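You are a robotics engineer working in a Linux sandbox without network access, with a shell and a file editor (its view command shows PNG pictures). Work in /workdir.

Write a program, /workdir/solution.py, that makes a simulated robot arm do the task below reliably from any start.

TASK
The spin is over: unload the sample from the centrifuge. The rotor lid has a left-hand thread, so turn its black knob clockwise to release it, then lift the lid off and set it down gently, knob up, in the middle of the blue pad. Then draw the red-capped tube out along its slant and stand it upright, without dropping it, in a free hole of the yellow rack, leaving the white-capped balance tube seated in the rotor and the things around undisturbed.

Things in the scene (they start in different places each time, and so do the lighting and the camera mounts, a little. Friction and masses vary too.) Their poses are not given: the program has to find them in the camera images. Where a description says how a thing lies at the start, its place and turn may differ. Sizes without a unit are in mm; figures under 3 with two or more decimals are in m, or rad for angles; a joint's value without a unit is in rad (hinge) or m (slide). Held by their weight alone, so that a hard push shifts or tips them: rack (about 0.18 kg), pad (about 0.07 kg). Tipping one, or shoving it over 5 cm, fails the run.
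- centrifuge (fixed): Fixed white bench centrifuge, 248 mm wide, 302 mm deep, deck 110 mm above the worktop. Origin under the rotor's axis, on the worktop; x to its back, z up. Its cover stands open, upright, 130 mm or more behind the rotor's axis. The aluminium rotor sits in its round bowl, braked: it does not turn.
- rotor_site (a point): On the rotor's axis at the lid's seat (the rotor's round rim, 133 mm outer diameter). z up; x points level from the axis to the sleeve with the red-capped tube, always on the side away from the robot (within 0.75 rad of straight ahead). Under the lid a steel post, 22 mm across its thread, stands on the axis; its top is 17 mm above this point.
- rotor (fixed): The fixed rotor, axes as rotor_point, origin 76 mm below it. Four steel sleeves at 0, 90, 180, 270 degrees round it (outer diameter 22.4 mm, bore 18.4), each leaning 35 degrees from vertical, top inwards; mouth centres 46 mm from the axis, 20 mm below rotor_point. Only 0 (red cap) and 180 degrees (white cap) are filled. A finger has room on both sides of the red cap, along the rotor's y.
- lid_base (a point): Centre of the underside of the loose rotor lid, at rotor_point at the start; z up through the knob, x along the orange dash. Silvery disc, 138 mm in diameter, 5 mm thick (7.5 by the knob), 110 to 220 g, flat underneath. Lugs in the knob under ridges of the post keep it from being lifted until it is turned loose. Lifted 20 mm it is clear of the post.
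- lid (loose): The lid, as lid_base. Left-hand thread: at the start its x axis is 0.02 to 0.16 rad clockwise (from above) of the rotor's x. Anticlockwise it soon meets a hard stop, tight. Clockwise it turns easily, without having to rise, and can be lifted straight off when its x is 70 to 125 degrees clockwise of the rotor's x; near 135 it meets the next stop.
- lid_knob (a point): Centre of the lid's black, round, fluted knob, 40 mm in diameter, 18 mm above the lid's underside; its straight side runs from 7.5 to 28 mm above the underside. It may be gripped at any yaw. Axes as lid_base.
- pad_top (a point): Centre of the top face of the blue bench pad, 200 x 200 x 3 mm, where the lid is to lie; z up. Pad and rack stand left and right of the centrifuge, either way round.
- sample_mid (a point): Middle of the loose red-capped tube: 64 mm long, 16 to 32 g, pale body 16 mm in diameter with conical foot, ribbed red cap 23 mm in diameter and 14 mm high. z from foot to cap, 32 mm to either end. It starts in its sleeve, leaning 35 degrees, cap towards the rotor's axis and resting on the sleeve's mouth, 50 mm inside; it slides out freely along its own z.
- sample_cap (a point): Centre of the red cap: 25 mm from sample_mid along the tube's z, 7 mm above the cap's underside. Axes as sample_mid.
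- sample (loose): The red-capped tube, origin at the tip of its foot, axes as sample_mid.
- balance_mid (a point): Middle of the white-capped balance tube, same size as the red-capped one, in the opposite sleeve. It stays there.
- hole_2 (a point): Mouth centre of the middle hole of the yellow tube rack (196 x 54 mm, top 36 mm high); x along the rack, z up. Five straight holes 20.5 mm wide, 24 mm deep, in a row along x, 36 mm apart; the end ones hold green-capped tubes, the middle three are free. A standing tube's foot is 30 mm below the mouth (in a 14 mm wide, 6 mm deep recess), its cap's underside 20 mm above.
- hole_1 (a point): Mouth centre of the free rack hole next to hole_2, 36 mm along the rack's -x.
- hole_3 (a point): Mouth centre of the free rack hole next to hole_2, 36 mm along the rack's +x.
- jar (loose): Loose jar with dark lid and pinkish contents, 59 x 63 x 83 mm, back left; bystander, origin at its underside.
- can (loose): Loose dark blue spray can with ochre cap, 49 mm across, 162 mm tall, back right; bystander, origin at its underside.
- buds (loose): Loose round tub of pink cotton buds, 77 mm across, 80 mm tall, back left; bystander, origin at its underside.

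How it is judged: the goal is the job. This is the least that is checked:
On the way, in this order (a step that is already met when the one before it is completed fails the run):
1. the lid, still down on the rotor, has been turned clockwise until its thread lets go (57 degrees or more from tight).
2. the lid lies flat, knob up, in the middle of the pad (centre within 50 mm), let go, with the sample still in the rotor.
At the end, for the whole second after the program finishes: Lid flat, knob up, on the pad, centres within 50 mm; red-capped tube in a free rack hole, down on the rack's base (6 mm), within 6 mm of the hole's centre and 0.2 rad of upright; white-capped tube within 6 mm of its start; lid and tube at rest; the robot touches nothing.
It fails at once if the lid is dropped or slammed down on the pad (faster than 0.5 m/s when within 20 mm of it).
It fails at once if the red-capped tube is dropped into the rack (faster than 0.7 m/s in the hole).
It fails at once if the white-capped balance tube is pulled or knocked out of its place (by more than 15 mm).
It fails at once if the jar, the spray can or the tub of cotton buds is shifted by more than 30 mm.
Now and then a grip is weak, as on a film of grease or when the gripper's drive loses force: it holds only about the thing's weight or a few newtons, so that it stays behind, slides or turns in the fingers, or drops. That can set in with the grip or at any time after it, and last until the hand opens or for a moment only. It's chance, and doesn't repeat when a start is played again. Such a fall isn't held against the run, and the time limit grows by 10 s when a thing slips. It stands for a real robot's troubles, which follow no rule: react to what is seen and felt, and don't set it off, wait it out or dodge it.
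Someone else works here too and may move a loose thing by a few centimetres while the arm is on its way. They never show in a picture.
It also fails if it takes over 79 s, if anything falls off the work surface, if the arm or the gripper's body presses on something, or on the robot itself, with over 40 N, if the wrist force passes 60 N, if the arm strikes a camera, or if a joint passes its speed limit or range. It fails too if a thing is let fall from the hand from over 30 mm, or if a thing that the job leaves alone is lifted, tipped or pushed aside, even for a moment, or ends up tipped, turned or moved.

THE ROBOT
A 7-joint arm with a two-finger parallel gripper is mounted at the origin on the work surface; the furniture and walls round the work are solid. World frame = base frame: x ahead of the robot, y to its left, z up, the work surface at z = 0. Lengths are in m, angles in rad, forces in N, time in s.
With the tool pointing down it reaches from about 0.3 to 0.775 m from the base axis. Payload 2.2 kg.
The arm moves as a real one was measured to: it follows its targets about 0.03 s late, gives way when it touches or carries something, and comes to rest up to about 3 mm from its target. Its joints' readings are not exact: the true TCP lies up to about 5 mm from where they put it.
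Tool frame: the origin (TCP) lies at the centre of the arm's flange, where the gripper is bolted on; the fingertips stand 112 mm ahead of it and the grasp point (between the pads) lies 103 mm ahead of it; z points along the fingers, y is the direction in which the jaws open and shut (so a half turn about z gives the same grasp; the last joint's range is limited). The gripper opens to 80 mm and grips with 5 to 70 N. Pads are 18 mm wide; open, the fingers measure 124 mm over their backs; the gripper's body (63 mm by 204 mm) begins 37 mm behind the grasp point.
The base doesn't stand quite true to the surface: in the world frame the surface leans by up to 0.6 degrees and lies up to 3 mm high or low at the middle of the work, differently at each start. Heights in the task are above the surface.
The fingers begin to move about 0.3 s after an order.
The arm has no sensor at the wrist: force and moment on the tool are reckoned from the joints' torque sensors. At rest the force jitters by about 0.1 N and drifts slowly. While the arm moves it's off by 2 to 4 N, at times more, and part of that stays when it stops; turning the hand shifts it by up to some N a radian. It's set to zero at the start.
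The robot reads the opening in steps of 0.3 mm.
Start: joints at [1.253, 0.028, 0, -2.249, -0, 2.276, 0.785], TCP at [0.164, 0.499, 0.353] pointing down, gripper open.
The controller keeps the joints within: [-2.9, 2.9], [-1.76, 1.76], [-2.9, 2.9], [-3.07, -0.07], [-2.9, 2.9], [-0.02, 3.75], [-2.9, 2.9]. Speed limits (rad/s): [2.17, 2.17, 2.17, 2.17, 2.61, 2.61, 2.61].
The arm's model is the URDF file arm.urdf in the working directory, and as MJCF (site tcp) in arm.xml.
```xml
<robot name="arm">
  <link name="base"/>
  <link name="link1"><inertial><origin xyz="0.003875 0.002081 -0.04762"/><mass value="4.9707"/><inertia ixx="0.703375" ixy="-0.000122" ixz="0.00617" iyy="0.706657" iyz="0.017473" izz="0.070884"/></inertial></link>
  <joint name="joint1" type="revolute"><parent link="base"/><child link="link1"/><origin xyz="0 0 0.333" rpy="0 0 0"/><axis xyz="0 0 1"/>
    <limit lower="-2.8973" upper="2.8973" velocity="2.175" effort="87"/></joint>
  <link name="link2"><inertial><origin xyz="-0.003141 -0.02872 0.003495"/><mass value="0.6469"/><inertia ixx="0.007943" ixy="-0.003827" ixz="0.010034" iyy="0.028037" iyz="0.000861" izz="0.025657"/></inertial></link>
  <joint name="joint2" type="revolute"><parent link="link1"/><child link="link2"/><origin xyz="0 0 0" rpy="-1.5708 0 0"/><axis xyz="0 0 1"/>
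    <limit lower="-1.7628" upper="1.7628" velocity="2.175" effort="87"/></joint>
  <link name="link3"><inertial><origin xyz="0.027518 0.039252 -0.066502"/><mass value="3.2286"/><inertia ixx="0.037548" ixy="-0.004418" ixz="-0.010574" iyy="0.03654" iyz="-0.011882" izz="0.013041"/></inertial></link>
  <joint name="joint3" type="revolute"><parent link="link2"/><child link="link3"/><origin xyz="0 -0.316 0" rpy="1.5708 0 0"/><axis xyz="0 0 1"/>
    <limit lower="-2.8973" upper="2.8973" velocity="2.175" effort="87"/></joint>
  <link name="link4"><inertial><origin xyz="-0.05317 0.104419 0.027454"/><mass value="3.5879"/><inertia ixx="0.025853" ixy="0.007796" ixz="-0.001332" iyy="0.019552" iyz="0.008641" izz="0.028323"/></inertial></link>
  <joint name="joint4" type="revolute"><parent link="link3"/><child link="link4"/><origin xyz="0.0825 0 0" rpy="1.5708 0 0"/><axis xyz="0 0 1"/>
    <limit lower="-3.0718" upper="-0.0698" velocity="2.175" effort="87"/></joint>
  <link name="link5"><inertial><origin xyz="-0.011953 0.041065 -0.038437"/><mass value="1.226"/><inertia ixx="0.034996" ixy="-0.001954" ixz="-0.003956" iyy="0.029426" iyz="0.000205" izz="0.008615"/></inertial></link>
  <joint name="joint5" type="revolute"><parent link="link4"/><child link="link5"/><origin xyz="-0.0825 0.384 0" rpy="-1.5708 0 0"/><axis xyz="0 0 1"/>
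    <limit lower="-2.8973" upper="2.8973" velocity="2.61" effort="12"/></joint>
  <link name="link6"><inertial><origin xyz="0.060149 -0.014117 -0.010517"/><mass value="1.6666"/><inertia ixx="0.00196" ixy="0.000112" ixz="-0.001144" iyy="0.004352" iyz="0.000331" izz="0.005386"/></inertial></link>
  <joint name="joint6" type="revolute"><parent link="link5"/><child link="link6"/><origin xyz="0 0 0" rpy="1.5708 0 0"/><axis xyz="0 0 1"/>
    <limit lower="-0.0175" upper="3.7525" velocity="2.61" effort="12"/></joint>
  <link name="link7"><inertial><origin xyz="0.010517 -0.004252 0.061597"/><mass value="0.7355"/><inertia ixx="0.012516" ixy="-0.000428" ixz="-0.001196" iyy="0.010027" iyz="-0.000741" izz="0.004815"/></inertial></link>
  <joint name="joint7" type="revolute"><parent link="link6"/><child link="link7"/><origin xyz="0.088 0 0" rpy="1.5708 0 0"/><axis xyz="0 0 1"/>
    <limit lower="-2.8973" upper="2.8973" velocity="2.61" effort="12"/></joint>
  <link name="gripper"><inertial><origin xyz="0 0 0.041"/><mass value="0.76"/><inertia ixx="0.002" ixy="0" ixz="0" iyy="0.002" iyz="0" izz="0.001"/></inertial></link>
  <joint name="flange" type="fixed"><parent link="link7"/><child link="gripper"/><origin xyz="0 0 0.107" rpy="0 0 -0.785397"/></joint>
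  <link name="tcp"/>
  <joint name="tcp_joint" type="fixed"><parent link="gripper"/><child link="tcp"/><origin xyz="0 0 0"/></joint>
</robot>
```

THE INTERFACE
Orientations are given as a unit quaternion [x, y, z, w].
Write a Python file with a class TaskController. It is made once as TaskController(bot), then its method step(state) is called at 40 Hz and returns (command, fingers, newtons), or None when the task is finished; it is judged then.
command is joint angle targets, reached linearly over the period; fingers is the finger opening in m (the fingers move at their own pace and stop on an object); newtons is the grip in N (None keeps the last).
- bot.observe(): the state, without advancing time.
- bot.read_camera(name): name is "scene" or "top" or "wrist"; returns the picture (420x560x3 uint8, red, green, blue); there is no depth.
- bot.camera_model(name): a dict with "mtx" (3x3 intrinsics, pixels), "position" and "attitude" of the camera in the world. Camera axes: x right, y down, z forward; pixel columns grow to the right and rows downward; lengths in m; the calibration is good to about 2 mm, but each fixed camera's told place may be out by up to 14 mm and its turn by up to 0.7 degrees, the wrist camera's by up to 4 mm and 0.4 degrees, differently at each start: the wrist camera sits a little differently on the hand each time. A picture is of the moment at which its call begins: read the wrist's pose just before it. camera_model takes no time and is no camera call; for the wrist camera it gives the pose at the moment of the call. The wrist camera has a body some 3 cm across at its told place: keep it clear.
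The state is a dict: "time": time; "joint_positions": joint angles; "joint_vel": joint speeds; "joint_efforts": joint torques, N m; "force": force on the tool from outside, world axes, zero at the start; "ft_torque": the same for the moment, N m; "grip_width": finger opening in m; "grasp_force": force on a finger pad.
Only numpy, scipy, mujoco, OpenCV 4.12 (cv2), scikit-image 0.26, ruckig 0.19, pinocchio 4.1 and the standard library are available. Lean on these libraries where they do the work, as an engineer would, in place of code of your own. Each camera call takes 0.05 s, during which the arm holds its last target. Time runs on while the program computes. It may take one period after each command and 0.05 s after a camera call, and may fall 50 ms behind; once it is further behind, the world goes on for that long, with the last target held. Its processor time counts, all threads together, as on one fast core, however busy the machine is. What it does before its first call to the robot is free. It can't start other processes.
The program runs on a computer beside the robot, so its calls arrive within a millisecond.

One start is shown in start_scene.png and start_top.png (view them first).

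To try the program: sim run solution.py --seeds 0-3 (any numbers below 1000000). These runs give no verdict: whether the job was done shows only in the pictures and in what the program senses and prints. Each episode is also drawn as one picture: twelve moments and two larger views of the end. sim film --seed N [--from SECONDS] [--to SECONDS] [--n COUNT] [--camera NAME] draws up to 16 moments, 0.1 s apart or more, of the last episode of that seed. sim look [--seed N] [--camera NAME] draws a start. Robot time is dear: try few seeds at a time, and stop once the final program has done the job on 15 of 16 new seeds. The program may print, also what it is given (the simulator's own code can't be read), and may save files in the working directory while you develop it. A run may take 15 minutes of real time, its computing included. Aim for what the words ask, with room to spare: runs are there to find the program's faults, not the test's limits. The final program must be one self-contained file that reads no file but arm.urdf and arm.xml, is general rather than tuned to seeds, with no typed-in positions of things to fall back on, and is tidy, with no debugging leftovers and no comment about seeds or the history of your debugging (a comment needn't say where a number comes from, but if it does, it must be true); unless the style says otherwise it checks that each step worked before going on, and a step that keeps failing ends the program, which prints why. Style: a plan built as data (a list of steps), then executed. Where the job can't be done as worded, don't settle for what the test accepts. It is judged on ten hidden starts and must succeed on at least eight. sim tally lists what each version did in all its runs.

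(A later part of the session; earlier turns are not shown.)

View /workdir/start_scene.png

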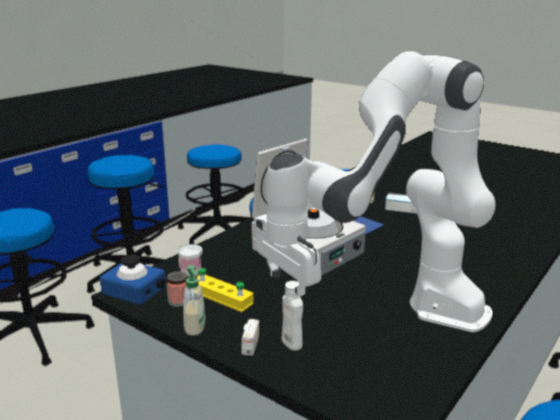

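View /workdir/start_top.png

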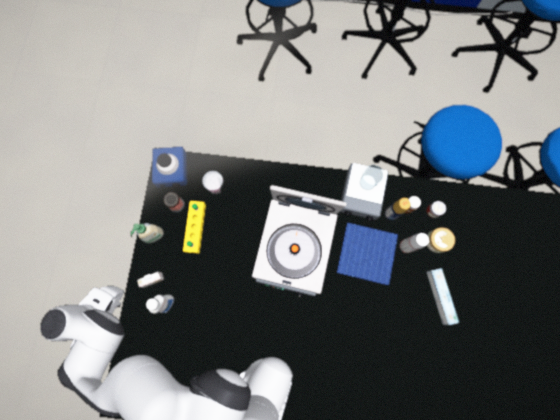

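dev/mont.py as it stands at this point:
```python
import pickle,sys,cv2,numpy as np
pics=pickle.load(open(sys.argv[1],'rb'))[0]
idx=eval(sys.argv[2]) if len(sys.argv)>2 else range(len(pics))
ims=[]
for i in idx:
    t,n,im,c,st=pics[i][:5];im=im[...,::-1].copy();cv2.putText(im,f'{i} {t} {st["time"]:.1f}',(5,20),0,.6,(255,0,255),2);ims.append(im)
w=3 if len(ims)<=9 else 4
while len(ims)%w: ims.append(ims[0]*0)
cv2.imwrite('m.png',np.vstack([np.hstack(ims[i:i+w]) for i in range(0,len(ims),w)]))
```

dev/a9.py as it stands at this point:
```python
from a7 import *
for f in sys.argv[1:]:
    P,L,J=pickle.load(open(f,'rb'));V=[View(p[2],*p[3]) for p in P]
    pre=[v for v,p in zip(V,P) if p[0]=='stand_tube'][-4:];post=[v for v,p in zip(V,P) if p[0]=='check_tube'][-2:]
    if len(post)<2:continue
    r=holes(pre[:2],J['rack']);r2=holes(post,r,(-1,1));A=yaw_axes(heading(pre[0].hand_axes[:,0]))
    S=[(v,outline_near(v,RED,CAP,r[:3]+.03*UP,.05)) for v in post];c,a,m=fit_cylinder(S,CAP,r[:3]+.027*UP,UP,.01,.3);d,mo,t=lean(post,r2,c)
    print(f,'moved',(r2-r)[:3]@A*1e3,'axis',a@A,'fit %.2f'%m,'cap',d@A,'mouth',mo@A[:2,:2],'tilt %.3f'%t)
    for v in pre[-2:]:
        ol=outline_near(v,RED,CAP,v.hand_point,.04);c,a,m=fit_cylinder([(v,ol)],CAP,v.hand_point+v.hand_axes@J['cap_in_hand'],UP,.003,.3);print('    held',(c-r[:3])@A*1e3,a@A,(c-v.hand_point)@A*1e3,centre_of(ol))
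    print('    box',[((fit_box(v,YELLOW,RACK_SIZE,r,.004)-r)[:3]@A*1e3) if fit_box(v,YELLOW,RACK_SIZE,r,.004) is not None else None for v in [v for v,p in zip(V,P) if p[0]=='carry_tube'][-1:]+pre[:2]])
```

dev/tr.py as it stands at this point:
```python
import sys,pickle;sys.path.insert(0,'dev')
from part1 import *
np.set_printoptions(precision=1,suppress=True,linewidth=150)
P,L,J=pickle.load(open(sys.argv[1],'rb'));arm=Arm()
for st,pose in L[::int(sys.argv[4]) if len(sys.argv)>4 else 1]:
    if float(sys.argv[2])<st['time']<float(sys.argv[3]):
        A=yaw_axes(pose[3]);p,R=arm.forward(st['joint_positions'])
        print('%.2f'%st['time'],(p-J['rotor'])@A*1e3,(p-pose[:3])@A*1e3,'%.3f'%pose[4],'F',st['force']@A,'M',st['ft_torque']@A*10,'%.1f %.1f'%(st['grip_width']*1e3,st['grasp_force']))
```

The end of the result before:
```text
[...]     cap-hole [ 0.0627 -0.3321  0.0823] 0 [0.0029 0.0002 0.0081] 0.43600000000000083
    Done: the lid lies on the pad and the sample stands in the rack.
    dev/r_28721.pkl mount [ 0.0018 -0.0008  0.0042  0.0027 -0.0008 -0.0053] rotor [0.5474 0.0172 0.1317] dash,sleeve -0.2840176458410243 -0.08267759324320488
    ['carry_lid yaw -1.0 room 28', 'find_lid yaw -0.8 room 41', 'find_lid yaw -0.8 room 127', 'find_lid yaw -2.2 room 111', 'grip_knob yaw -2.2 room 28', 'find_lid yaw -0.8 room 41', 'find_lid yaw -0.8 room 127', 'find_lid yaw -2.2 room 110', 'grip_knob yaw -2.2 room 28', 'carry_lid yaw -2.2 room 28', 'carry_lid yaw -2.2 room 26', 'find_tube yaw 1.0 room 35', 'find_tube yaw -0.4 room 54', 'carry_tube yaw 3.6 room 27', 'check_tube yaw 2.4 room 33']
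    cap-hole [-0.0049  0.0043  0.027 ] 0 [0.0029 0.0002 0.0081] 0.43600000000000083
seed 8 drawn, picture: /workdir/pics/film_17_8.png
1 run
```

```bash
cd /workdir; python3 dev/mont.py dev/r_28721.pkl 'range(8,24)'; python3 dev/a9.py dev/r_28721.pkl; python3 -c "
import pickle
for f in('28721','77409'):print([(p[0],p[1][0],round(p[4]['time'],1)) for p in pickle.load(open(f'dev/r_{f}.pkl','rb'))[0]])"; python3 dev/tr.py dev/r_28721.pkl 74.3 77.4 3
```

View /workdir/m.png

View /workdir/pics/film_16_5.png

```text
dev/r_28721.pkl moved [ 0.26 -0.    0.33] axis [ 0.08 -0.19  0.98] fit 0.45 cap [ 2.88 -5.99 27.33] mouth [-0.54 -2.39] tilt 0.182
    held [-0.73  0.28 68.34] [0.07 0.01 1.  ] [-0.8  -0.13 -8.48] [342.83 357.17]
    held [-3.15  0.85 27.23] [0.06 0.02 1.  ] [-1.19 -0.17 -8.65] [343. 357.]
    box [array([ 0.57, -0.65,  0.61]), array([-0.91, -0.16,  0.86]), array([-1.19, -0.03,  0.68])]
[('survey', 't', 0.0), ('measure_rotor', 'w', 2.8), ('measure_rotor', 'w', 4.5), ('measure_rotor', 'w', 5.3), ('grip_knob', 'w', 6.6), ('unscrew', 'w', 9.9), ('lift_lid', 'w', 9.9), ('lift_lid', 'w', 10.6), ('carry_lid', 't', 11.1), ('find_lid', 't', 15.0), ('find_lid', 'w', 16.7), ('find_lid', 't', 17.2), ('find_lid', 'w', 18.8), ('find_lid', 'w', 20.4), ('grip_knob', 'w', 21.9), ('lift_lid', 'w', 23.7), ('lift_lid', 'w', 24.3), ('find_lid', 't', 26.8), ('find_lid', 'w', 28.5), ('find_lid', 't', 29.0), ('find_lid', 'w', 30.6), ('find_lid', 'w', 32.2), ('grip_knob', 'w', 33.7), ('lift_lid', 'w', 35.5), ('lift_lid', 'w', 36.1), ('carry_lid', 't', 37.2), ('carry_lid', 'w', 37.9), ('carry_lid', 'w', 38.6), ('lay_lid', 'w', 39.9), ('check_lid', 'w', 43.7), ('measure_cap', 'w', 45.3), ('measure_cap', 'w', 46.9), ('draw_tube', 'w', 48.9), ('draw_tube', 'w', 49.6), ('find_tube', 't', 52.3), ('find_tube', 't', 54.2), ('find_tube', 'w', 56.1), ('find_tube', 'w', 57.9), ('find_tube', 't', 57.9), ('measure_cap', 'w', 59.1), ('measure_cap', 'w', 60.6), ('draw_tube', 'w', 62.7), ('draw_tube',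 'w', 63.3), ('carry_tube', 't', 65.6), ('carry_tube', 'w', 68.4), ('stand_tube', 'w', 70.5), ('stand_tube', 'w', 71.7), ('stand_tube', 'w', 71.7), ('stand_tube', 'w', 74.9), ('check_tube', 'w', 77.2), ('check_tube', 'w', 80.6)]
[('survey', 't', 0.0), ('measure_rotor', 'w', 2.8), ('measure_rotor', 'w', 4.5), ('measure_rotor', 'w', 5.3), ('grip_knob', 'w', 6.3), ('unscrew', 'w', 9.5), ('find_lid', 't', 11.5), ('find_lid', 't', 13.4), ('find_lid', 'w', 15.3), ('find_lid', 'w', 17.0), ('grip_knob', 'w', 18.6), ('unscrew', 'w', 21.4), ('lift_lid', 'w', 21.4), ('lift_lid', 'w', 22.1), ('carry_lid', 't', 22.7), ('carry_lid', 'w', 24.2), ('lay_lid', 'w', 25.4), ('check_lid', 'w', 29.2), ('measure_cap', 'w', 30.8), ('measure_cap', 'w', 32.5), ('draw_tube', 'w', 34.6), ('draw_tube', 'w', 35.2), ('carry_tube', 't', 37.6), ('find_tube', 't', 40.2), ('find_tube', 'w', 41.4), ('find_tube', 'w', 43.0), ('find_tube', 't', 43.0), ('grip_cap', 'w', 47.1), ('pick_up_tube', 'w', 49.3), ('pick_up_tube', 'w', 49.9), ('carry_tube', 't', 51.2), ('carry_tube', 'w', 52.5), ('stand_tube', 'w', 54.4), ('stand_tube', 'w', 55.6), ('stand_tube', 'w', 55.6), ('stand_tube', 'w', 58.7), ('check_tube', 'w', 60.9), ('check_tube', 'w', 63.9)]
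74.36 [-127.7 -303.6  -51.9] [0.  0.2 1.1] -0.436 F [-5.6 -1.2  0.4] M [ 1.  -7.4  3.6] 20.7 25.0
74.43 [-127.5 -303.7  -52.7] [0.2 0.1 1.8] -0.436 F [-5.2 -0.4  1.1] M [ 1.4 -6.7  3.1] 20.7 25.0
74.51 [-127.4 -304.2  -54.6] [ 0.4 -0.4  2. ] -0.436 F [-6.1 -0.   0.6] M [ 0.9 -7.4  2.8] 20.7 25.0
74.58 [-127.3 -304.8  -57.1] [ 0.4 -0.9  1.7] -0.436 F [-5.6 -0.8  0.9] M [ 1.  -7.   3.2] 20.7 25.0
74.66 [-127.5 -304.6  -59.5] [ 0.2 -0.7  1.5] -0.436 F [-5.7 -0.7  1.5] M [ 1.6 -6.7  3.5] 20.7 25.0
74.73 [-127.8 -304.   -61.5] [-0.1 -0.1  1.5] -0.436 F [-5.9 -1.6  1.1] M [ 1.8 -6.9  4. ] 20.7 25.0
74.81 [-128.4 -303.7  -62.3] [-0.7  0.2  2.2] -0.436 F [-5.5 -1.1  3.5] M [ 1.3 -6.4  3.7] 20.7 25.0
74.88 [-128.8 -303.4  -62.2] [-0.3  0.2  0.1] -0.436 F [-5.5 -1.   2.7] M [ 1.3 -6.7  3.7] 20.7 25.0
75.01 [-129.2 -302.9  -62.1] [-0.6  0.7  0.3] -0.436 F [-5.  -1.2  2. ] M [ 0.8 -6.2  3.4] 20.7 25.0
75.08 [-129.2 -302.9  -62.2] [-0.6  0.7  0.2] -0.436 F [-5.1 -0.8  1.9] M [ 1.2 -6.3  3.3] 20.7 25.0
75.16 [-129.2 -302.9  -62.1] [-0.6  0.7  0.2] -0.436 F [-5.  -0.7  2. ] M [ 1.1 -6.2  3.1] 20.7 25.0
75.23 [-129.2 -302.9  -62.2] [-0.6  0.7  0.2] -0.436 F [-5.  -0.8  2.1] M [ 1.1 -6.   3.1] 20.7 25.0
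75.31 [-129.2 -302.9  -62.2] [-0.6  0.7  0.2] -0.436 F [-5.3 -0.8  1.6] M [ 0.9 -6.1  3.2] 21.4 0.2
75.38 [-129.  -302.9  -62.3] [-0.4  0.7  0.1] -0.436 F [-4.8 -0.9  1.3] M [ 1.4 -6.5  3.2] 26.8 0.0
75.46 [-128.8 -302.9  -62.5] [-0.2  0.7 -0.1] -0.436 F [-5.  -1.4  1.6] M [ 1.6 -6.5  3.7] 33.9 0.0
75.53 [-128.8 -302.9  -62.5] [-0.2  0.7 -0.1] -0.436 F [-5.  -1.3  1.5] M [ 1.6 -6.3  3.3] 38.8 0.0
75.61 [-128.8 -302.9  -62.5] [-0.4  0.7 -0.4] -0.436 F [-5.2 -1.3  1.7] M [ 1.8 -6.5  3.7] 39.8 0.0
75.68 [-128.8 -302.9  -62.4] [-1.1  0.7 -1.9] -0.436 F [-5.2 -1.4  1.6] M [ 1.8 -6.3  3.5] 40.0 0.0
75.76 [-128.7 -302.8  -61.7] [-2.4  0.9 -4.1] -0.436 F [-5.4 -1.4  0.5] M [ 1.3 -6.7  3.5] 40.0 0.0
75.83 [-127.7 -302.8  -58.7] [-3.4  0.9 -5.3] -0.436 F [-5.7 -1.8  1.7] M [ 2.1 -5.9  3.9] 40.0 0.0
75.91 [-125.9 -303.   -53.4] [-3.7  0.7 -4.7] -0.436 F [-6.4 -1.7  0.1] M [ 1.2 -7.5  4.3] 40.0 0.0
75.98 [-123.3 -303.2  -47.7] [-3.1  0.5 -3.1] -0.436 F [-7.  -1.2  0.6] M [ 0.9 -7.6  4.4] 40.0 0.0
76.06 [-120.8 -303.2  -43.1] [-2.   0.5 -1.6] -0.436 F [-5.5 -2.   1.5] M [ 1.6 -7.   4.2] 40.0 0.0
76.13 [-119.2 -303.3  -40.4] [-1.   0.4 -0.3] -0.436 F [-5.5 -0.9  1.7] M [ 1.3 -6.9  3.4] 40.0 0.0
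76.21 [-118.5 -303.3  -39.6] [-0.5  0.3  0.1] -0.436 F [-4.8 -0.9  1.3] M [ 1.  -6.8  3.2] 40.0 0.0
76.28 [-118.3 -303.3  -39.8] [-0.3  0.4 -0.2] -0.436 F [-4.8 -1.1  0.3] M [ 1.  -7.1  3.4] 40.0 0.0
76.36 [-118.3 -303.2  -39.8] [-0.3  0.4 -1.5] -0.436 F [-4.8 -1.3  0.4] M [ 0.7 -7.2  3.3] 40.0 0.0
76.43 [-118.9 -302.9  -39. ] [-0.9  0.8 -4.9] -0.436 F [-5.4 -1.8 -0.7] M [ 1.1 -7.9  3.9] 40.0 0.0
76.51 [-119.9 -302.5  -35. ] [-1.9  1.2 -8.1] -0.436 F [-5.7 -1.6  0.2] M [ 1.7 -7.1  4.2] 40.0 0.0
76.58 [-120.6 -302.2  -26.9] [-2.6  1.4 -8.6] -0.436 F [-5.  -0.9 -0.6] M [ 1.1 -7.4  3.2] 40.0 0.0
76.66 [-120.4 -302.6  -16.2] [-2.4  1.  -6.4] -0.436 F [-5.7 -1.6  0.5] M [ 1.3 -7.2  4.1] 40.0 0.0
76.73 [-119.7 -303.6   -6.3] [-1.7  0.1 -2.7] -0.436 F [-5.2 -0.6  1.6] M [ 0.8 -6.7  3.3] 40.0 0.0
76.81 [-118.9 -304.1   -0. ] [-0.9 -0.5  0.4] -0.436 F [-5.5 -1.7  1.7] M [ 0.8 -6.8  3.9] 40.0 0.0
76.88 [-118.6 -303.9    1.7] [-0.6 -0.2  1.5] -0.436 F [-5.6 -1.1  1. ] M [ 0.7 -7.   3.4] 40.0 0.0
76.96 [-118.1 -303.4    0.8] [-0.1  0.2  0.5] -0.436 F [-5.4 -0.7  0.3] M [ 1.3 -7.4  3.3] 40.0 0.0
77.03 [-117.8 -303.4    0.1] [ 0.2  0.3 -0.2] -0.436 F [-6.  -1.3  0.8] M [ 1.2 -7.1  3.9] 40.0 0.0
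77.11 [-117.8 -303.4    0.1] [ 0.2  0.2 -0.2] -0.436 F [-5.8 -1.5  0.6] M [ 1.4 -7.2  4. ] 40.0 0.0
77.18 [-117.8 -303.4    0.1] [ 0.2  0.2 -0.1] -0.436 F [-5.6 -1.6  1. ] M [ 1.7 -7.   3.8] 40.0 0.0
77.31 [-117.8 -303.4    0.1] [ 0.2  0.2 -0.4] -0.435 F [-5.9 -1.5  0.9] M [ 1.3 -7.1  3.9] 40.0 0.0
77.38 [-118.  -303.1    0.2] [-0.2  0.5 -1.6] -0.430 F [-5.2 -2.   0.3] M [ 1.1 -7.5  4. ] 40.0 0.0
```

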